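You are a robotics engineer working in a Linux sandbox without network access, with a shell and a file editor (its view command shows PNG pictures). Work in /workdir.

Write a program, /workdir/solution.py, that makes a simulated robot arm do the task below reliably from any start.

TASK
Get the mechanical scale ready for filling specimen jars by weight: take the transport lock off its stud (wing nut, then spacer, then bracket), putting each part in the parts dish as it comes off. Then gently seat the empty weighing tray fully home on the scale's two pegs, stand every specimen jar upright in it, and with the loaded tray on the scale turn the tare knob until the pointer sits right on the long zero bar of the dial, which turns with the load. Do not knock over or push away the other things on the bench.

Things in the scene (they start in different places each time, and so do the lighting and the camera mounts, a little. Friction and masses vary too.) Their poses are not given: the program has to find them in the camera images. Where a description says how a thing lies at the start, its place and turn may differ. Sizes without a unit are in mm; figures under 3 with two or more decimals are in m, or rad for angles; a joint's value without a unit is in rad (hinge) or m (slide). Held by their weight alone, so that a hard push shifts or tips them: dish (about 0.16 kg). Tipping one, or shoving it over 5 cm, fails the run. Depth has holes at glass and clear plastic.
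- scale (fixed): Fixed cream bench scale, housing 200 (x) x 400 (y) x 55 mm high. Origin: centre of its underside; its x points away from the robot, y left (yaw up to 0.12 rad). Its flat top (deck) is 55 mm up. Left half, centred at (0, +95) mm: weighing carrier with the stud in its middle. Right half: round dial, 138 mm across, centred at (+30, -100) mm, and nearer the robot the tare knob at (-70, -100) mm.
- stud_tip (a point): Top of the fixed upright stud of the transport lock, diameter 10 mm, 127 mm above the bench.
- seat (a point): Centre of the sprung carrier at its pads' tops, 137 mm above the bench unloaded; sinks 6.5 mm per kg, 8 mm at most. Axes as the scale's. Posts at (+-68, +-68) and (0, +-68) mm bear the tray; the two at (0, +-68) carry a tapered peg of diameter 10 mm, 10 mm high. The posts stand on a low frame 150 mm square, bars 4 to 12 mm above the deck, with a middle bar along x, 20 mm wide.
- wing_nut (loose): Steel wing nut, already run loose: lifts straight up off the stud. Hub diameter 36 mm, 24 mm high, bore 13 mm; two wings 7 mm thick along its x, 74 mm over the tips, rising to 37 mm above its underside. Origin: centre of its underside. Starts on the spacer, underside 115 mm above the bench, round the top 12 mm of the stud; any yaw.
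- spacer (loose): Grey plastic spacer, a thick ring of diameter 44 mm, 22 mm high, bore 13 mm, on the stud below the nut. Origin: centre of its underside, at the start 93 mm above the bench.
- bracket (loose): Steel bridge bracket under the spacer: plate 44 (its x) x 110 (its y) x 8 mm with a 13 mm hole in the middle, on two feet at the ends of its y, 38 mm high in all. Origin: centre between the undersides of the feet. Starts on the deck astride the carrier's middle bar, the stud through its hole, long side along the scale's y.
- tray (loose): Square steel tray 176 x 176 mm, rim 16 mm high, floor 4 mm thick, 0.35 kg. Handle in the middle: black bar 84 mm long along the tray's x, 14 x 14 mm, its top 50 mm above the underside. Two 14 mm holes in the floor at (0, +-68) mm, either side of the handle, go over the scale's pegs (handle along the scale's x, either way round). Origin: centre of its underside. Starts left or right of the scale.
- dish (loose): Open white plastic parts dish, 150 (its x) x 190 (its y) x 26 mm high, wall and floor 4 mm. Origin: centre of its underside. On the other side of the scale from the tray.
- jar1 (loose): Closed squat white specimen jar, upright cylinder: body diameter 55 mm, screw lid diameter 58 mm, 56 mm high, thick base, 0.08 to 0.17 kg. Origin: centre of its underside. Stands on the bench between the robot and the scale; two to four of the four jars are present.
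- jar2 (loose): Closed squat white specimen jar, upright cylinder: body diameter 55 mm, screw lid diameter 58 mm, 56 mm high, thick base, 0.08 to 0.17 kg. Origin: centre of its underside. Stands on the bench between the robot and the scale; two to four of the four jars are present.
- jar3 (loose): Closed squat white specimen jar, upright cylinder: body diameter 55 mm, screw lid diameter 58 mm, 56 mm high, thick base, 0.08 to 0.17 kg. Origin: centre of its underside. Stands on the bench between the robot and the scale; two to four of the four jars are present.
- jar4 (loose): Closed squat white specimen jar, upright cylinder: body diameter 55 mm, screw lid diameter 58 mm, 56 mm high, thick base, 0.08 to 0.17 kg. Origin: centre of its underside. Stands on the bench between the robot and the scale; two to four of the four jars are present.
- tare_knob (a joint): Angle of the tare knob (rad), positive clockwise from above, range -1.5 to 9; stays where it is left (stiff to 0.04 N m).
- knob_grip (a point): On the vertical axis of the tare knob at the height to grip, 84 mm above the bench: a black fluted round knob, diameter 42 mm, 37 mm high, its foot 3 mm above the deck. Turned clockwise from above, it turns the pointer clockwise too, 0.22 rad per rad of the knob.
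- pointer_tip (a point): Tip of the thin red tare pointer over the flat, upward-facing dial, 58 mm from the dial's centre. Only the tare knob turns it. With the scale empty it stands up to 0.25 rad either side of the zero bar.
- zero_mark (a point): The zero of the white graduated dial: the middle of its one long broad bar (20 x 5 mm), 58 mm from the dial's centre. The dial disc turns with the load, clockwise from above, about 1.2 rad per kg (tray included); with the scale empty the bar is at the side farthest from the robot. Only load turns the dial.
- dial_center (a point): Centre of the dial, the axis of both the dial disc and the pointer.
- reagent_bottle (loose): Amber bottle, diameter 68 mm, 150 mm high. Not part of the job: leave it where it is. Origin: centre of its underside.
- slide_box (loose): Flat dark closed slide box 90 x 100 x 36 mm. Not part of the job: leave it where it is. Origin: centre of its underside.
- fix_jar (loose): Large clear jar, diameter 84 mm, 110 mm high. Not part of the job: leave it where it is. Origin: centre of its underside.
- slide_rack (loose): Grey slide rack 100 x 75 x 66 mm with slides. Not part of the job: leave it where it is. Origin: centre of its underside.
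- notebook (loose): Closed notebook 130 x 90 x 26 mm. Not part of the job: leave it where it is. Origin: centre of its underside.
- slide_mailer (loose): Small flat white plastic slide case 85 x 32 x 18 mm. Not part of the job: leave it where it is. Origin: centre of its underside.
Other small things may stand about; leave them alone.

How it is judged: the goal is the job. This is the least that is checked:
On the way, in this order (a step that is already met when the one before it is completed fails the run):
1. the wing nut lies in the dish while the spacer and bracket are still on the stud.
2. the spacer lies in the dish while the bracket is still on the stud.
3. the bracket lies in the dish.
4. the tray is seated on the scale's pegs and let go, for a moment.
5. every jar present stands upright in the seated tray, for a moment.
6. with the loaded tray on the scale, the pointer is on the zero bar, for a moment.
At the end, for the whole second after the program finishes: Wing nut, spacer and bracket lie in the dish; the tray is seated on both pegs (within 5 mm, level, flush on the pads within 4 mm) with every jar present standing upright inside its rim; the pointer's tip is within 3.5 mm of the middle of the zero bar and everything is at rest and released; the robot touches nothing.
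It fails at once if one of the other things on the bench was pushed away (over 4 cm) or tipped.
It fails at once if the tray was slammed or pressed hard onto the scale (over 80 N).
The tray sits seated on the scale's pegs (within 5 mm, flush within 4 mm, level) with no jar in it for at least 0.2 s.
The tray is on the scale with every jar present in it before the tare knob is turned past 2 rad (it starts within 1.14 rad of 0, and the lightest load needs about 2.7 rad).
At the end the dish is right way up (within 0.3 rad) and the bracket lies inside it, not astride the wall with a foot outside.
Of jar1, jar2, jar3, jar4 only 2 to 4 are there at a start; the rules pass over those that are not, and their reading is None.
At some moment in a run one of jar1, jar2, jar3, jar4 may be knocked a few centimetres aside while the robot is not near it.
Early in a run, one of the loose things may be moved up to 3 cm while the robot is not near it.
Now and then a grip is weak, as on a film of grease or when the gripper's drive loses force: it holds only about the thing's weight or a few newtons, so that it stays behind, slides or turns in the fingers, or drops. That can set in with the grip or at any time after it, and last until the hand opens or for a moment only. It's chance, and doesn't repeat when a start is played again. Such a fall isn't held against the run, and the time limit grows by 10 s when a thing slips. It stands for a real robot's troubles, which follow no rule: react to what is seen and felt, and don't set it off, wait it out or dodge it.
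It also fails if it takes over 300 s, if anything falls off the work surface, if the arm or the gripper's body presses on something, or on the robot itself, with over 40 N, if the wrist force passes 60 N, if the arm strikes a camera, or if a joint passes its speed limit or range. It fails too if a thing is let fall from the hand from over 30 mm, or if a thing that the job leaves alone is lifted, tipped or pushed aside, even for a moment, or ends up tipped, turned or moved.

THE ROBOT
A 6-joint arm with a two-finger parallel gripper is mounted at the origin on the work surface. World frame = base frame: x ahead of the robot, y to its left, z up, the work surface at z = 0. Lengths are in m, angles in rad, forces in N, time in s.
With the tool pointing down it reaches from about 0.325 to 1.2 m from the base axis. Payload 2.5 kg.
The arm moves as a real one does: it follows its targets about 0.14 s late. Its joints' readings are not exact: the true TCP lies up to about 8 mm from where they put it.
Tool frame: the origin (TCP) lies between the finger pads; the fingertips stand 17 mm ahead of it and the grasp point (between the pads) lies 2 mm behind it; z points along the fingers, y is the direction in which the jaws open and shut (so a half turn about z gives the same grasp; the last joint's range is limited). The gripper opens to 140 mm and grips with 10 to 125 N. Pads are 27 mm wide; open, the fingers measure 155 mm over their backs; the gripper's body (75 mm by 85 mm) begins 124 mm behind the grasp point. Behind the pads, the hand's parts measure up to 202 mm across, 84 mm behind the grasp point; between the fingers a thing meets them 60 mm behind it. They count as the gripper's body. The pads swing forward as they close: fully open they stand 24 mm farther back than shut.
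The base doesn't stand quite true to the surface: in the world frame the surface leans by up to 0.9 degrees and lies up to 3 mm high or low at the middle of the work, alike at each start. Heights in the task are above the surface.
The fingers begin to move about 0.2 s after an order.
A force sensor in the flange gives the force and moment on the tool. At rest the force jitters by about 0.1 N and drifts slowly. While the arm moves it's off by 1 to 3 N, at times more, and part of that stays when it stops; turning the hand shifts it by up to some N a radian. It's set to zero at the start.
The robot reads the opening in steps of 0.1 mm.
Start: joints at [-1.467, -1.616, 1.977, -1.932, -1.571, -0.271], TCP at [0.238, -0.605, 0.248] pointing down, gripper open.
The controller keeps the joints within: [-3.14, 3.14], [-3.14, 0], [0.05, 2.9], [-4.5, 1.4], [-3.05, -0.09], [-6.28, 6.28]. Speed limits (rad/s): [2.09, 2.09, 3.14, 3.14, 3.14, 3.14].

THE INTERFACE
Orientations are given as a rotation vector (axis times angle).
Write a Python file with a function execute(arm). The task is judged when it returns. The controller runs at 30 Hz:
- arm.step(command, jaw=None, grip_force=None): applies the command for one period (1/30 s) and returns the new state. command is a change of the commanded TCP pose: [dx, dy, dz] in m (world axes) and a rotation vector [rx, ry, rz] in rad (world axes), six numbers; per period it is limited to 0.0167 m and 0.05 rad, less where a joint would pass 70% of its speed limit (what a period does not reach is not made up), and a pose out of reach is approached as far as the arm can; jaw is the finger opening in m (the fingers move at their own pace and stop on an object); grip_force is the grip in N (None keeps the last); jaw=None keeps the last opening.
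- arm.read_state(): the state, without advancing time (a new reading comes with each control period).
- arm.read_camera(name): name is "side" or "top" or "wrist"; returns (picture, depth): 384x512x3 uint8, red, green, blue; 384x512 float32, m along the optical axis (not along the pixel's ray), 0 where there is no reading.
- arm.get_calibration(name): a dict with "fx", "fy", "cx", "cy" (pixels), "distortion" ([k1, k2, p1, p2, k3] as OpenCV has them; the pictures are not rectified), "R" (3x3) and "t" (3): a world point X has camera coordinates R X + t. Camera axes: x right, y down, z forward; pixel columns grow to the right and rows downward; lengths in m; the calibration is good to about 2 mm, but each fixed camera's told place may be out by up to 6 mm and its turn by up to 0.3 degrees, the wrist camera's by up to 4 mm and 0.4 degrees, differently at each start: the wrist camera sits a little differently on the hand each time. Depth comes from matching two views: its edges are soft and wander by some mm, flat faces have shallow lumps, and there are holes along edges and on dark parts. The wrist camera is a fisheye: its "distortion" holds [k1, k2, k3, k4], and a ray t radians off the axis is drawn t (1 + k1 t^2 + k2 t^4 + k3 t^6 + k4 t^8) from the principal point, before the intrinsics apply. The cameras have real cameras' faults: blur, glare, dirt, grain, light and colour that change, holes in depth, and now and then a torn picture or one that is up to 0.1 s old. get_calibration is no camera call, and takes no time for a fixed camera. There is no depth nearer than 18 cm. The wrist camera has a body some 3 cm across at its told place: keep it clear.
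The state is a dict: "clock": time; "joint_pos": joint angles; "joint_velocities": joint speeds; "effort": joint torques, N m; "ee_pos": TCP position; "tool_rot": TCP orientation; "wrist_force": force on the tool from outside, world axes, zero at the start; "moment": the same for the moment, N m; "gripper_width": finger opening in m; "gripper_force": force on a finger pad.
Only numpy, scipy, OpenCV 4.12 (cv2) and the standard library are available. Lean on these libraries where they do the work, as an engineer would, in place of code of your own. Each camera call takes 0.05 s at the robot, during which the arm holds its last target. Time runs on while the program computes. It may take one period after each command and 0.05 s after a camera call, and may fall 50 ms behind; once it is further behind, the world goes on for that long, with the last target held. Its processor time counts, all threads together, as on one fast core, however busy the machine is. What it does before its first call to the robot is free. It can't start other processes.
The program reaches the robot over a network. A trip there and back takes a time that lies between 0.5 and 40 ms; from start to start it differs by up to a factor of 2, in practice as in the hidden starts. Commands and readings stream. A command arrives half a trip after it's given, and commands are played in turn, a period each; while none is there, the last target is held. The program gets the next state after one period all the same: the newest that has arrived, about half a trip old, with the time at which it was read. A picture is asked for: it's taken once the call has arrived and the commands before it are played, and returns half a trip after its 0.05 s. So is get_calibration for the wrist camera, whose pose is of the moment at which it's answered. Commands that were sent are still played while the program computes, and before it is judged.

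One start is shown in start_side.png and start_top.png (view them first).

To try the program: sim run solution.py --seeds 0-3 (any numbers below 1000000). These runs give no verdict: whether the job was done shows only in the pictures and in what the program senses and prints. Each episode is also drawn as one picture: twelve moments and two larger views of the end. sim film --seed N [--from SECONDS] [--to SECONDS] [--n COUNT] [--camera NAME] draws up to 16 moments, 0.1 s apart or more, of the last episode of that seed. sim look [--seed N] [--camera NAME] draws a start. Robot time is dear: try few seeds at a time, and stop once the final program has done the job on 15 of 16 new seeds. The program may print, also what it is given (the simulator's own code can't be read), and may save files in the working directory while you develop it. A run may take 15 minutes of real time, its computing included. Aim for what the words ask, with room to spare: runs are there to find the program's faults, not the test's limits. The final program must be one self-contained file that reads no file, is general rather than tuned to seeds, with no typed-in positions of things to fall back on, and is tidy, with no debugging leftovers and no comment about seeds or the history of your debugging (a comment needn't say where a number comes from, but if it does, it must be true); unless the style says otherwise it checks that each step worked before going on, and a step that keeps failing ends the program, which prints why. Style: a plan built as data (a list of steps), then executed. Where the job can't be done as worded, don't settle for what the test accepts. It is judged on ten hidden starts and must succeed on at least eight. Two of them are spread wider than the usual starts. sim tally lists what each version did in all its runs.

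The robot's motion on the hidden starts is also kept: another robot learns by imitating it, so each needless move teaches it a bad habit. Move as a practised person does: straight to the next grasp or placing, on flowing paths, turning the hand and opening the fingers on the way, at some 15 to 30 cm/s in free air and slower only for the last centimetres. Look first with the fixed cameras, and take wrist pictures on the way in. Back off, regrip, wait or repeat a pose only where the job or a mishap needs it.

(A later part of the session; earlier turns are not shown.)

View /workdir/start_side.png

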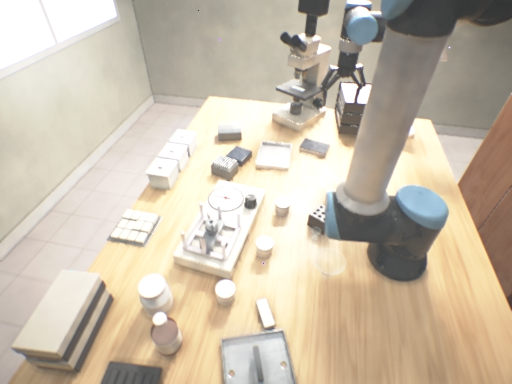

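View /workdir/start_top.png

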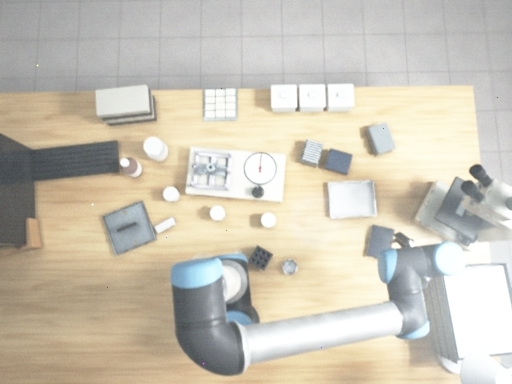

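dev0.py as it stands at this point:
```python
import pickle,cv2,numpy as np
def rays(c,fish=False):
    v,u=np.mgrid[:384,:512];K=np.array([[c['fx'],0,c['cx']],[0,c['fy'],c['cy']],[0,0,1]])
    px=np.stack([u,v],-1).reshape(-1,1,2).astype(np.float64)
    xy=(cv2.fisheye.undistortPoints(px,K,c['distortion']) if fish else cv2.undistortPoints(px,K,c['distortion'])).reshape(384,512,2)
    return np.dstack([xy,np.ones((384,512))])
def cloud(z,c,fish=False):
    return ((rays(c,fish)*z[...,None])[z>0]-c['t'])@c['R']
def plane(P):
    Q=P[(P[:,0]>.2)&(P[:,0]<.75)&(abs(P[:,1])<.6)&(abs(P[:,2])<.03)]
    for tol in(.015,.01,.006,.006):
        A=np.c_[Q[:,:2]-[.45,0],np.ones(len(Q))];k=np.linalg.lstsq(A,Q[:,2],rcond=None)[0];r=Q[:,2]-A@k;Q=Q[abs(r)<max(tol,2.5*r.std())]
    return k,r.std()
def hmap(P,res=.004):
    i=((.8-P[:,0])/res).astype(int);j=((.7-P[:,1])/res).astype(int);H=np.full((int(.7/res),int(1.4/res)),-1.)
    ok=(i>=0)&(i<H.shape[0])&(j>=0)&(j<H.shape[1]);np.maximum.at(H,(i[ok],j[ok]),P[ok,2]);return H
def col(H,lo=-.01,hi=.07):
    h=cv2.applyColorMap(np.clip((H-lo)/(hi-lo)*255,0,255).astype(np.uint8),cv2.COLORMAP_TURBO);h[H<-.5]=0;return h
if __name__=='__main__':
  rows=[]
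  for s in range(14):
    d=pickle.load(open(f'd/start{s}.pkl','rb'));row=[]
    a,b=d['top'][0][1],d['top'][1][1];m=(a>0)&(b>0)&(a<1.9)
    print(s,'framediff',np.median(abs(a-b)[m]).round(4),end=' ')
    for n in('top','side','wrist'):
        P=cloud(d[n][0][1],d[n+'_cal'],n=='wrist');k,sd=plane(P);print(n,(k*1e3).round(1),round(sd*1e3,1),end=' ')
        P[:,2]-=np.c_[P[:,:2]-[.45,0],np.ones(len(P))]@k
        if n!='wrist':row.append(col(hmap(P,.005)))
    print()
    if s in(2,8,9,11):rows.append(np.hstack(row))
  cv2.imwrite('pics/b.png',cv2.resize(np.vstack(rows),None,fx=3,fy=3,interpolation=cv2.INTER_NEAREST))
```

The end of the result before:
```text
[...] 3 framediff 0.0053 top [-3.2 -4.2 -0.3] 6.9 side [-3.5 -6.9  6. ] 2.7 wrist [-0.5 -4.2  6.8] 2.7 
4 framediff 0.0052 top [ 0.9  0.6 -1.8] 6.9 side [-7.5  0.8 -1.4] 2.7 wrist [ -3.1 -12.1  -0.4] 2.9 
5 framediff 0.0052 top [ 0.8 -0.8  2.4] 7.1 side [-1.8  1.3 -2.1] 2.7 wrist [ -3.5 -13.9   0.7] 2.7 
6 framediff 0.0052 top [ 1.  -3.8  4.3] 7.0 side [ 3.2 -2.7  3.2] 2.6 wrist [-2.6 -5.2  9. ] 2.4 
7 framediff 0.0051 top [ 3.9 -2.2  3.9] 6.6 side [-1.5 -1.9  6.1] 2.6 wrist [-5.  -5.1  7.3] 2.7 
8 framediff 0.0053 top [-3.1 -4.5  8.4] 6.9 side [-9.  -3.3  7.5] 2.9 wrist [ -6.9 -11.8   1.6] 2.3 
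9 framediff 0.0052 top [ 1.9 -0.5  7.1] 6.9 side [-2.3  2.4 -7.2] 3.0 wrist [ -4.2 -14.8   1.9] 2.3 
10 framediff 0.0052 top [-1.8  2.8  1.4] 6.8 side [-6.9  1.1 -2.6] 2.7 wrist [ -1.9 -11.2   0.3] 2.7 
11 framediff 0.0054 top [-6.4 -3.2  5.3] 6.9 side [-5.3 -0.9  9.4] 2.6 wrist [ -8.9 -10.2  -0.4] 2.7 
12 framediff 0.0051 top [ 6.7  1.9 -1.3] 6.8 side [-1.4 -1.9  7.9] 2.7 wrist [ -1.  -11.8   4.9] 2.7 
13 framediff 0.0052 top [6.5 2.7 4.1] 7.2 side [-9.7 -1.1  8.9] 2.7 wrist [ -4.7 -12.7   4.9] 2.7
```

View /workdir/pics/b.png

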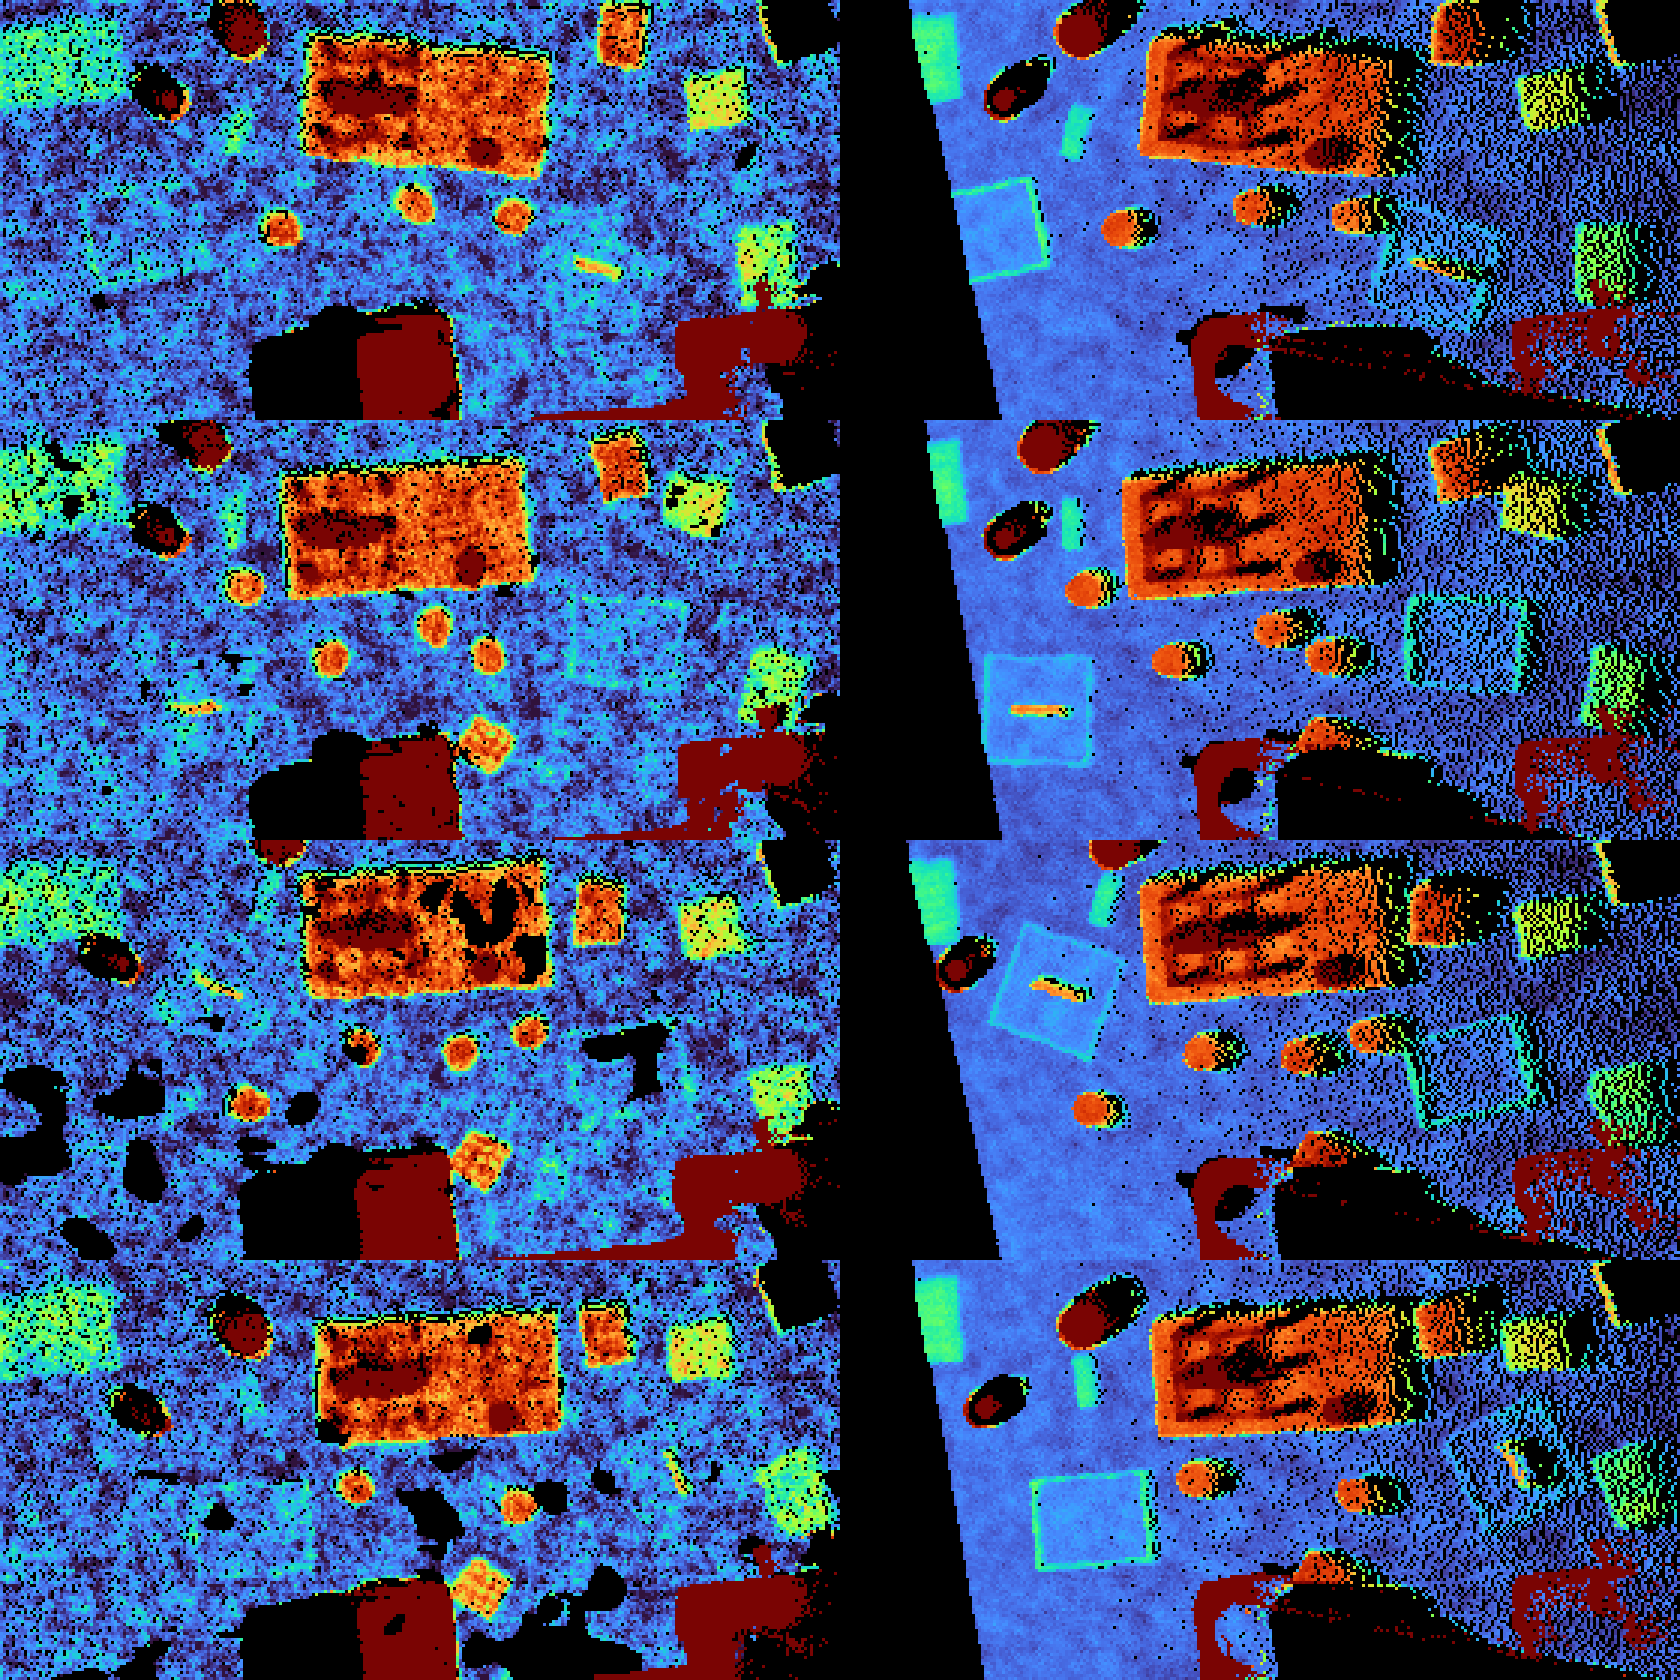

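```bash
cd /workdir; cat > ex1.py <<'E'
import numpy as np, pickle, cv2
from scipy.spatial.transform import Rotation as Ro
E
sed -n '2,/^def col/p' dev0.py | head -n -1 >> ex1.py; cat >> ex1.py <<'E'
def execute(arm):
    log=[];shots=[]
    s=arm.read_state();T=Ro.from_rotvec(s['tool_rot']).as_matrix()
    cmd=np.r_[s['ee_pos'],np.arctan2(T[1,0],T[0,0])]
    def step(d,jaw=None,f=None):
        cmd[:]+=d;s=arm.step([*d[:3],0,0,d[3]],jaw,f);log.append((cmd.copy(),s));return s
    def go(t,v=.25,jaw=None,fmax=25):
        d=np.array(t)-cmd;n=int(max(np.linalg.norm(d[:3])/v,abs(d[3])/1.3)*30)+1
        p=np.convolve(np.ones(n),np.hanning(14)[1:-1]);p/=p.sum()
        for k in p:
            if np.linalg.norm(step(d*k,jaw)['wrist_force'])>fmax:print('stop',cmd);break
    def wait(n,jaw=None,f=None):
        for _ in range(n):step(np.zeros(4),jaw,f)
    def shot(tag):
        a=arm.read_state();im=arm.read_camera('wrist');b=arm.read_state();c=arm.get_calibration('wrist');e=arm.read_state()
        shots.append((tag,im,c,b));print(tag,a['clock'],b['clock'],e['clock'],(b['ee_pos']-cmd[:3]).round(4),b['wrist_force'].round(1),b['gripper_width'],b['joint_pos'].round(2))
    P=cloud(arm.read_camera('top')[1],arm.get_calibration('top'));k,_=plane(P);P[:,2]-=np.c_[P[:,:2]-[.45,0],np.ones(len(P))]@k
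    H=hmap(P,.005);m=cv2.morphologyEx(((H>.035)&(H<.16)).astype(np.uint8),cv2.MORPH_CLOSE,np.ones((3,3)))
    c=max(cv2.findContours(m,0,1)[0],key=cv2.contourArea);(j,i),wh,a=cv2.minAreaRect(c)
    yaw=-np.radians((a+45)%90-45);o=np.array([.8-(i+.5)*.005,.7-(j+.5)*.005]);print(o,yaw,wh)
    Rz=np.array([[np.cos(yaw),-np.sin(yaw)],[np.sin(yaw),np.cos(yaw)]])
    stud=o+Rz@[0,.095];knob=o+Rz@[-.07,-.1]
    go([.355,-.295,.16,-1.85],jaw=.05);wait(8);shot('tray')
    go([.355,-.295,.10,-1.85]);wait(8);shot('tray')
    go([.44,-.155,.13,-1.0],jaw=.085);wait(8);shot('jar')
    go([*knob,.15,0],jaw=.065);wait(8);shot('knob')
    go([*knob,.24,0])
    go([*stud,.24,yaw]);wait(8);shot('stud')
    go([*stud,.24,yaw+1.57]);wait(8);shot('stud')
    go([*stud,.24,yaw-1.57]);wait(8);shot('stud')
    go([*stud,.19,yaw-1.57]);wait(8);shot('stud')
    go([*stud,.24,yaw-1.57])
    go([.42,.47,.16,0],jaw=.036);wait(8);shot('dish')
    go([.40,.31,.06,0],jaw=0);wait(15);shot('shut')
    f0=log[-1][1]['wrist_force']
    for _ in range(120):
        if (step(np.array([0,0,-.0005,0]))['wrist_force']-f0)[2]>3:break
    step(np.array([0,0,.001,0]));wait(10);shot('touch');go(cmd+[0,0,.03,0],fmax=99)
    pickle.dump((log,shots),open('/workdir/d/ex1.pkl','wb'))
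E
sim run ex1.py --seeds 2
cat > v1.py <<'E'
from dev0 import *
log,shots=pickle.load(open('d/ex1.pkl','rb'))
T=[]
for tag,(im,z),c,s in shots:
    W=(rays(c,1)*z[...,None]-c['t'])@c['R'];H=np.where(z>0,W[...,2],-1)
    P=W[z>0];P=P[np.linalg.norm(P[:,:2]-s['ee_pos'][:2],axis=1)<.3];k,sd=plane(P);print(tag,(k*1e3).round(1),sd)
    T.append(np.hstack([im[90:290,150:380,::-1],col(H,-.01,.16 if tag in('stud','knob') else .07)[90:290,150:380]]))
T=[T[i] for i in(0,1,2,3,4,7,8,9)]
cv2.imwrite('pics/b.png',cv2.resize(np.vstack([np.hstack(T[i:i+2]) for i in range(0,8,2)]),None,fx=2.1,fy=2.1,interpolation=cv2.INTER_NEAREST))
for c,s in log[-45:-10]:print(c[2].round(4),s['ee_pos'][2].round(4),s['wrist_force'].round(1))
E
python3 v1.py
```

View /workdir/pics/b.png

```text
seed 2: stopped at 21.69 s: the force at the wrist passed 60 N (21.69 s)
  peaks (forces smoothed over 0.04 s; joint_speed as a share of its limit): {'wrist_N': 62.02, 'joint_speed': 0.41}
  printed:
    [ 0.62336634 -0.01133659] -0.09966866231578259 (80.89652252197266, 42.28908157348633)
    tray 2.0917 2.15 2.1583 [-0.     -0.0001  0.    ] [-0.8 -1.6 -0.2] 0.050032 [-1.08 -1.91  2.37 -2.04 -1.57  0.77]
    tray 3.0583 3.1167 3.125 [-0.  0.  0.] [-0.5 -0.9  0.3] 0.050032 [-1.08 -1.83  2.45 -2.19 -1.57  0.77]
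    jar 4.425 4.4833 4.4917 [-0. -0.  0.] [ 0.4 -0.1  0.3] 0.085012 [-0.72 -1.86  2.4  -2.11 -1.57  0.28]
    knob 5.925 5.9833 5.9917 [-0. -0.  0.] [-0.8  1.3  0.3] 0.064978 [-0.51 -1.71  2.25 -2.11 -1.57 -0.51]
    stud 8.1917 8.25 8.2583 [-0. -0. -0.] [-0.5  1.2  0.3] 0.064978 [-0.15 -1.63  2.01 -1.95 -1.57 -0.05]
    stud 10.125 10.1833 10.1917 [-0. -0.  0.] [-2.4  0.8 -0.1] 0.064978 [-0.15 -1.63  2.01 -1.95 -1.57 -1.62]
    stud 13.2583 13.3167 13.325 [-0. -0.  0.] [-0.6 -1.1  0.1] 0.064978 [-0.15 -1.63  2.01 -1.95 -1.57  1.52]
    stud 14.1583 14.2167 14.225 [-0. -0.  0.] [-0.3 -0.5  0.2] 0.064978 [-0.15 -1.59  2.07 -2.04 -1.57  1.52]
    dish 17.225 17.2833 17.2917 [ 0. -0.  0.] [-0.2  1.  -0. ] 0.03604 [ 0.56 -1.58  2.11 -2.1  -1.57  0.56]
    shut 18.925 18.9833 18.9917 [-0. -0.  0.] [-0.4  2.1  0. ] 0.0 [ 0.31 -1.68  2.42 -2.32 -1.57  0.31]
seed 2 drawn, picture: /workdir/pics/film_15_2.png
1 run
Traceback (most recent call last):
  File "/workdir/v1.py", line 2, in <module>
    log,shots=pickle.load(open('d/ex1.pkl','rb'))
                          ~~~~^^^^^^^^^^^^^^^^^^
FileNotFoundError: [Errno 2] No such file or directory: 'd/ex1.pkl'
```

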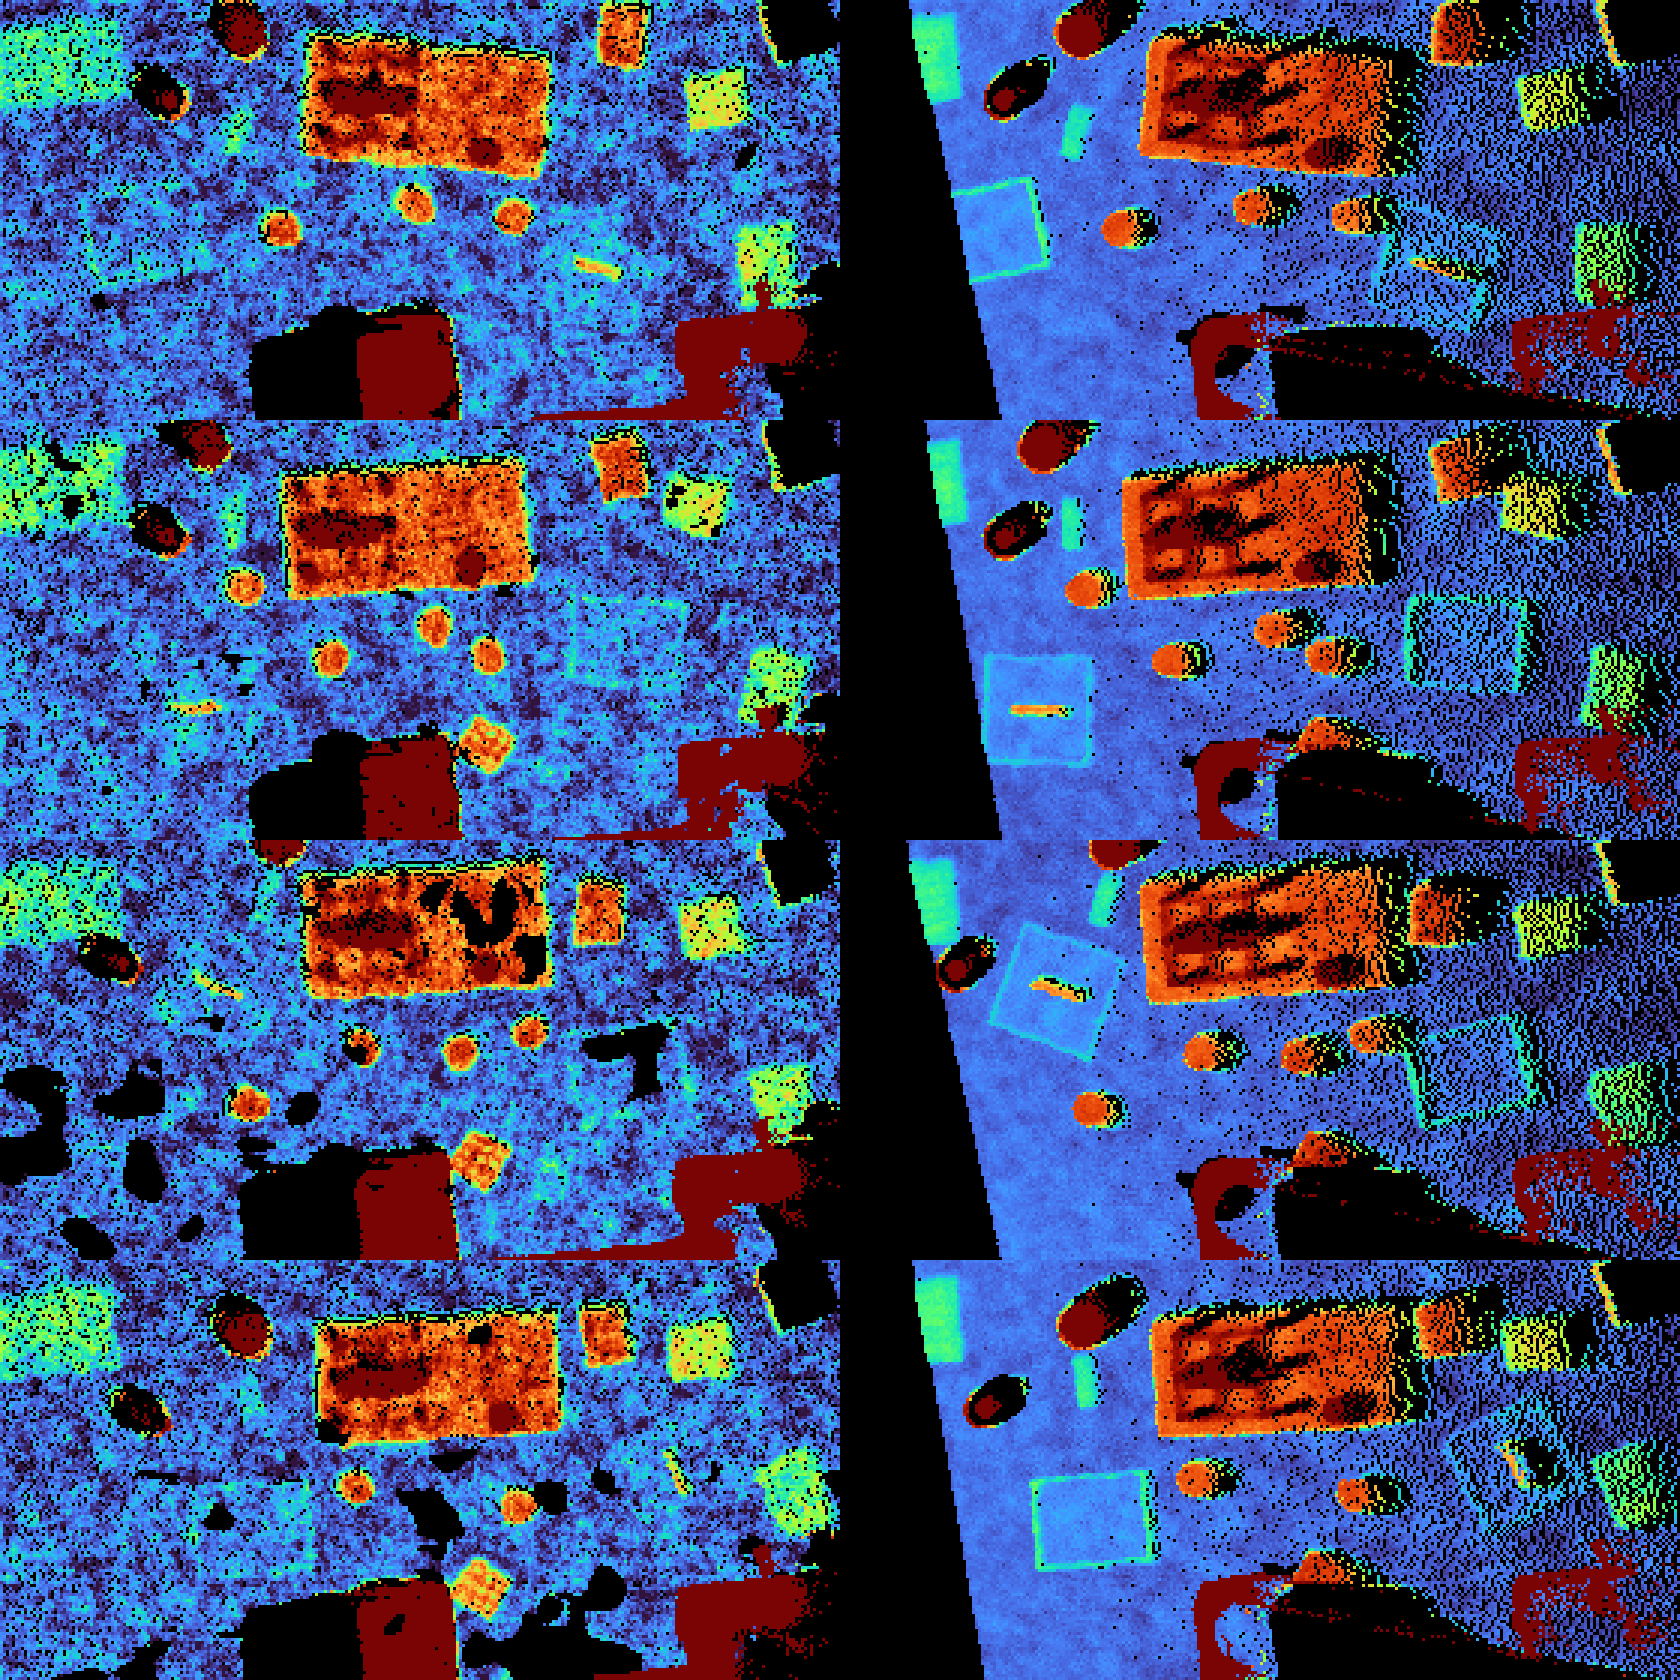

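```bash
cd /workdir; python3 - <<'E'
t=open('ex1.py').read()
t=t.replace("    f0=log","    pickle.dump((log,shots),open('/workdir/d/ex1.pkl','wb'));go([.40,.31,.028,0]);wait(8)\n    f0=log").replace("-.0005","-.0003").replace("step(np.array([0,0,.001,0]))","step(np.array([0,0,log[-1][1]['ee_pos'][2]-cmd[2],0]))")
open('ex1.py','w').write(t)
E
sim run ex1.py --seeds 2 | grep -E 'seed|peaks|touch'; python3 v1.py
```

View /workdir/pics/b.png

```text
seed 2: ran (22.73 s)
  peaks (forces smoothed over 0.04 s; joint_speed as a share of its limit): {'wrist_N': 36.43, 'joint_speed': 0.41}
    touch 20.8583 20.9167 20.925 [0.     0.     0.0001] [-1.4  0.9  2.8] 0.0 [ 0.31 -1.61  2.45 -2.42 -1.57  0.31]
seed 2 drawn, picture: /workdir/pics/film_16_2.png
tray [-7.1 -5.   8.3] 0.0020119407839349506
tray [-7.1 -4.3  8. ] 0.001770487521012365
jar [ -7.3 -13.3   6.8] 0.0019907077800410747
knob [  4.2 -10.1   6.2] 0.0015771747884387231
stud [ 3.3 -8.6  8. ] 0.0021684737120987348
stud [ 6.9 -3.9  6.9] 0.002115566856962257
stud [ 2.3 -6.5  8. ] 0.0021711809076924342
stud [ 2.  -6.2  7.6] 0.0018534685823142498
dish [-2.5  3.   7.5] 0.0020932099781709105
shut [-0.8  1.9  7.2] 0.0016164490678870125
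touch [-4.1  2.8  6.5] 0.0015487691368513566
0.0268 0.0278 [-0.7  1.4  0.3]
0.0265 0.0276 [-0.5  1.6  0.3]
0.0262 0.0274 [-0.1  1.9  0.2]
0.0259 0.0271 [-0.2  1.4  0.2]
0.0256 0.0268 [-0.2  1.5  0.6]
0.0253 0.0265 [-0.4  1.5  0.3]
0.025 0.0263 [-0.4  1.5  0.4]
0.0247 0.026 [-0.2  1.3  0.1]
0.0244 0.0257 [-0.3  1.4  0.3]
0.0241 0.0254 [-0.2  1.6  0.2]
0.0238 0.0251 [-0.1  1.9 -0.1]
0.0235 0.0248 [-0.3  1.4  0.4]
0.0232 0.0245 [-0.5  1.1  0.3]
0.0229 0.0242 [-0.1  1.2  0.5]
0.0226 0.0239 [-0.5  1.3  0.3]
0.0223 0.0236 [-0.2  1.7  0. ]
0.022 0.0233 [-0.3  1.4  0.6]
0.0217 0.023 [-0.3  1.7  0.5]
0.0214 0.0227 [-3.3  0.8 11.4]
0.0227 0.0225 [-16.2  -3.7  33.8]
0.0227 0.0225 [-19.4  -5.3  41.1]
0.0227 0.0226 [-12.7  -3.5  25.2]
0.0227 0.0227 [-7.5 -1.5 13.7]
0.0227 0.0227 [-4.3 -0.4  8.3]
0.0227 0.0227 [-2.9  0.3  5.4]
0.0227 0.0227 [-2.   0.6  4.1]
0.0227 0.0227 [-2.   0.7  3.6]
0.0227 0.0227 [-1.7  1.   3.1]
0.0227 0.0227 [-1.8  1.   3.2]
0.0227 0.0227 [-1.6  0.8  2.8]
0.0227 0.0227 [-1.3  0.7  3. ]
0.0231 0.0227 [-1.5  0.8  2.4]
0.0239 0.0228 [-0.5  1.4  1.2]
0.0255 0.0229 [-0.   1.7 -0. ]
0.028 0.0231 [-0.1  1.8 -0.4]
```

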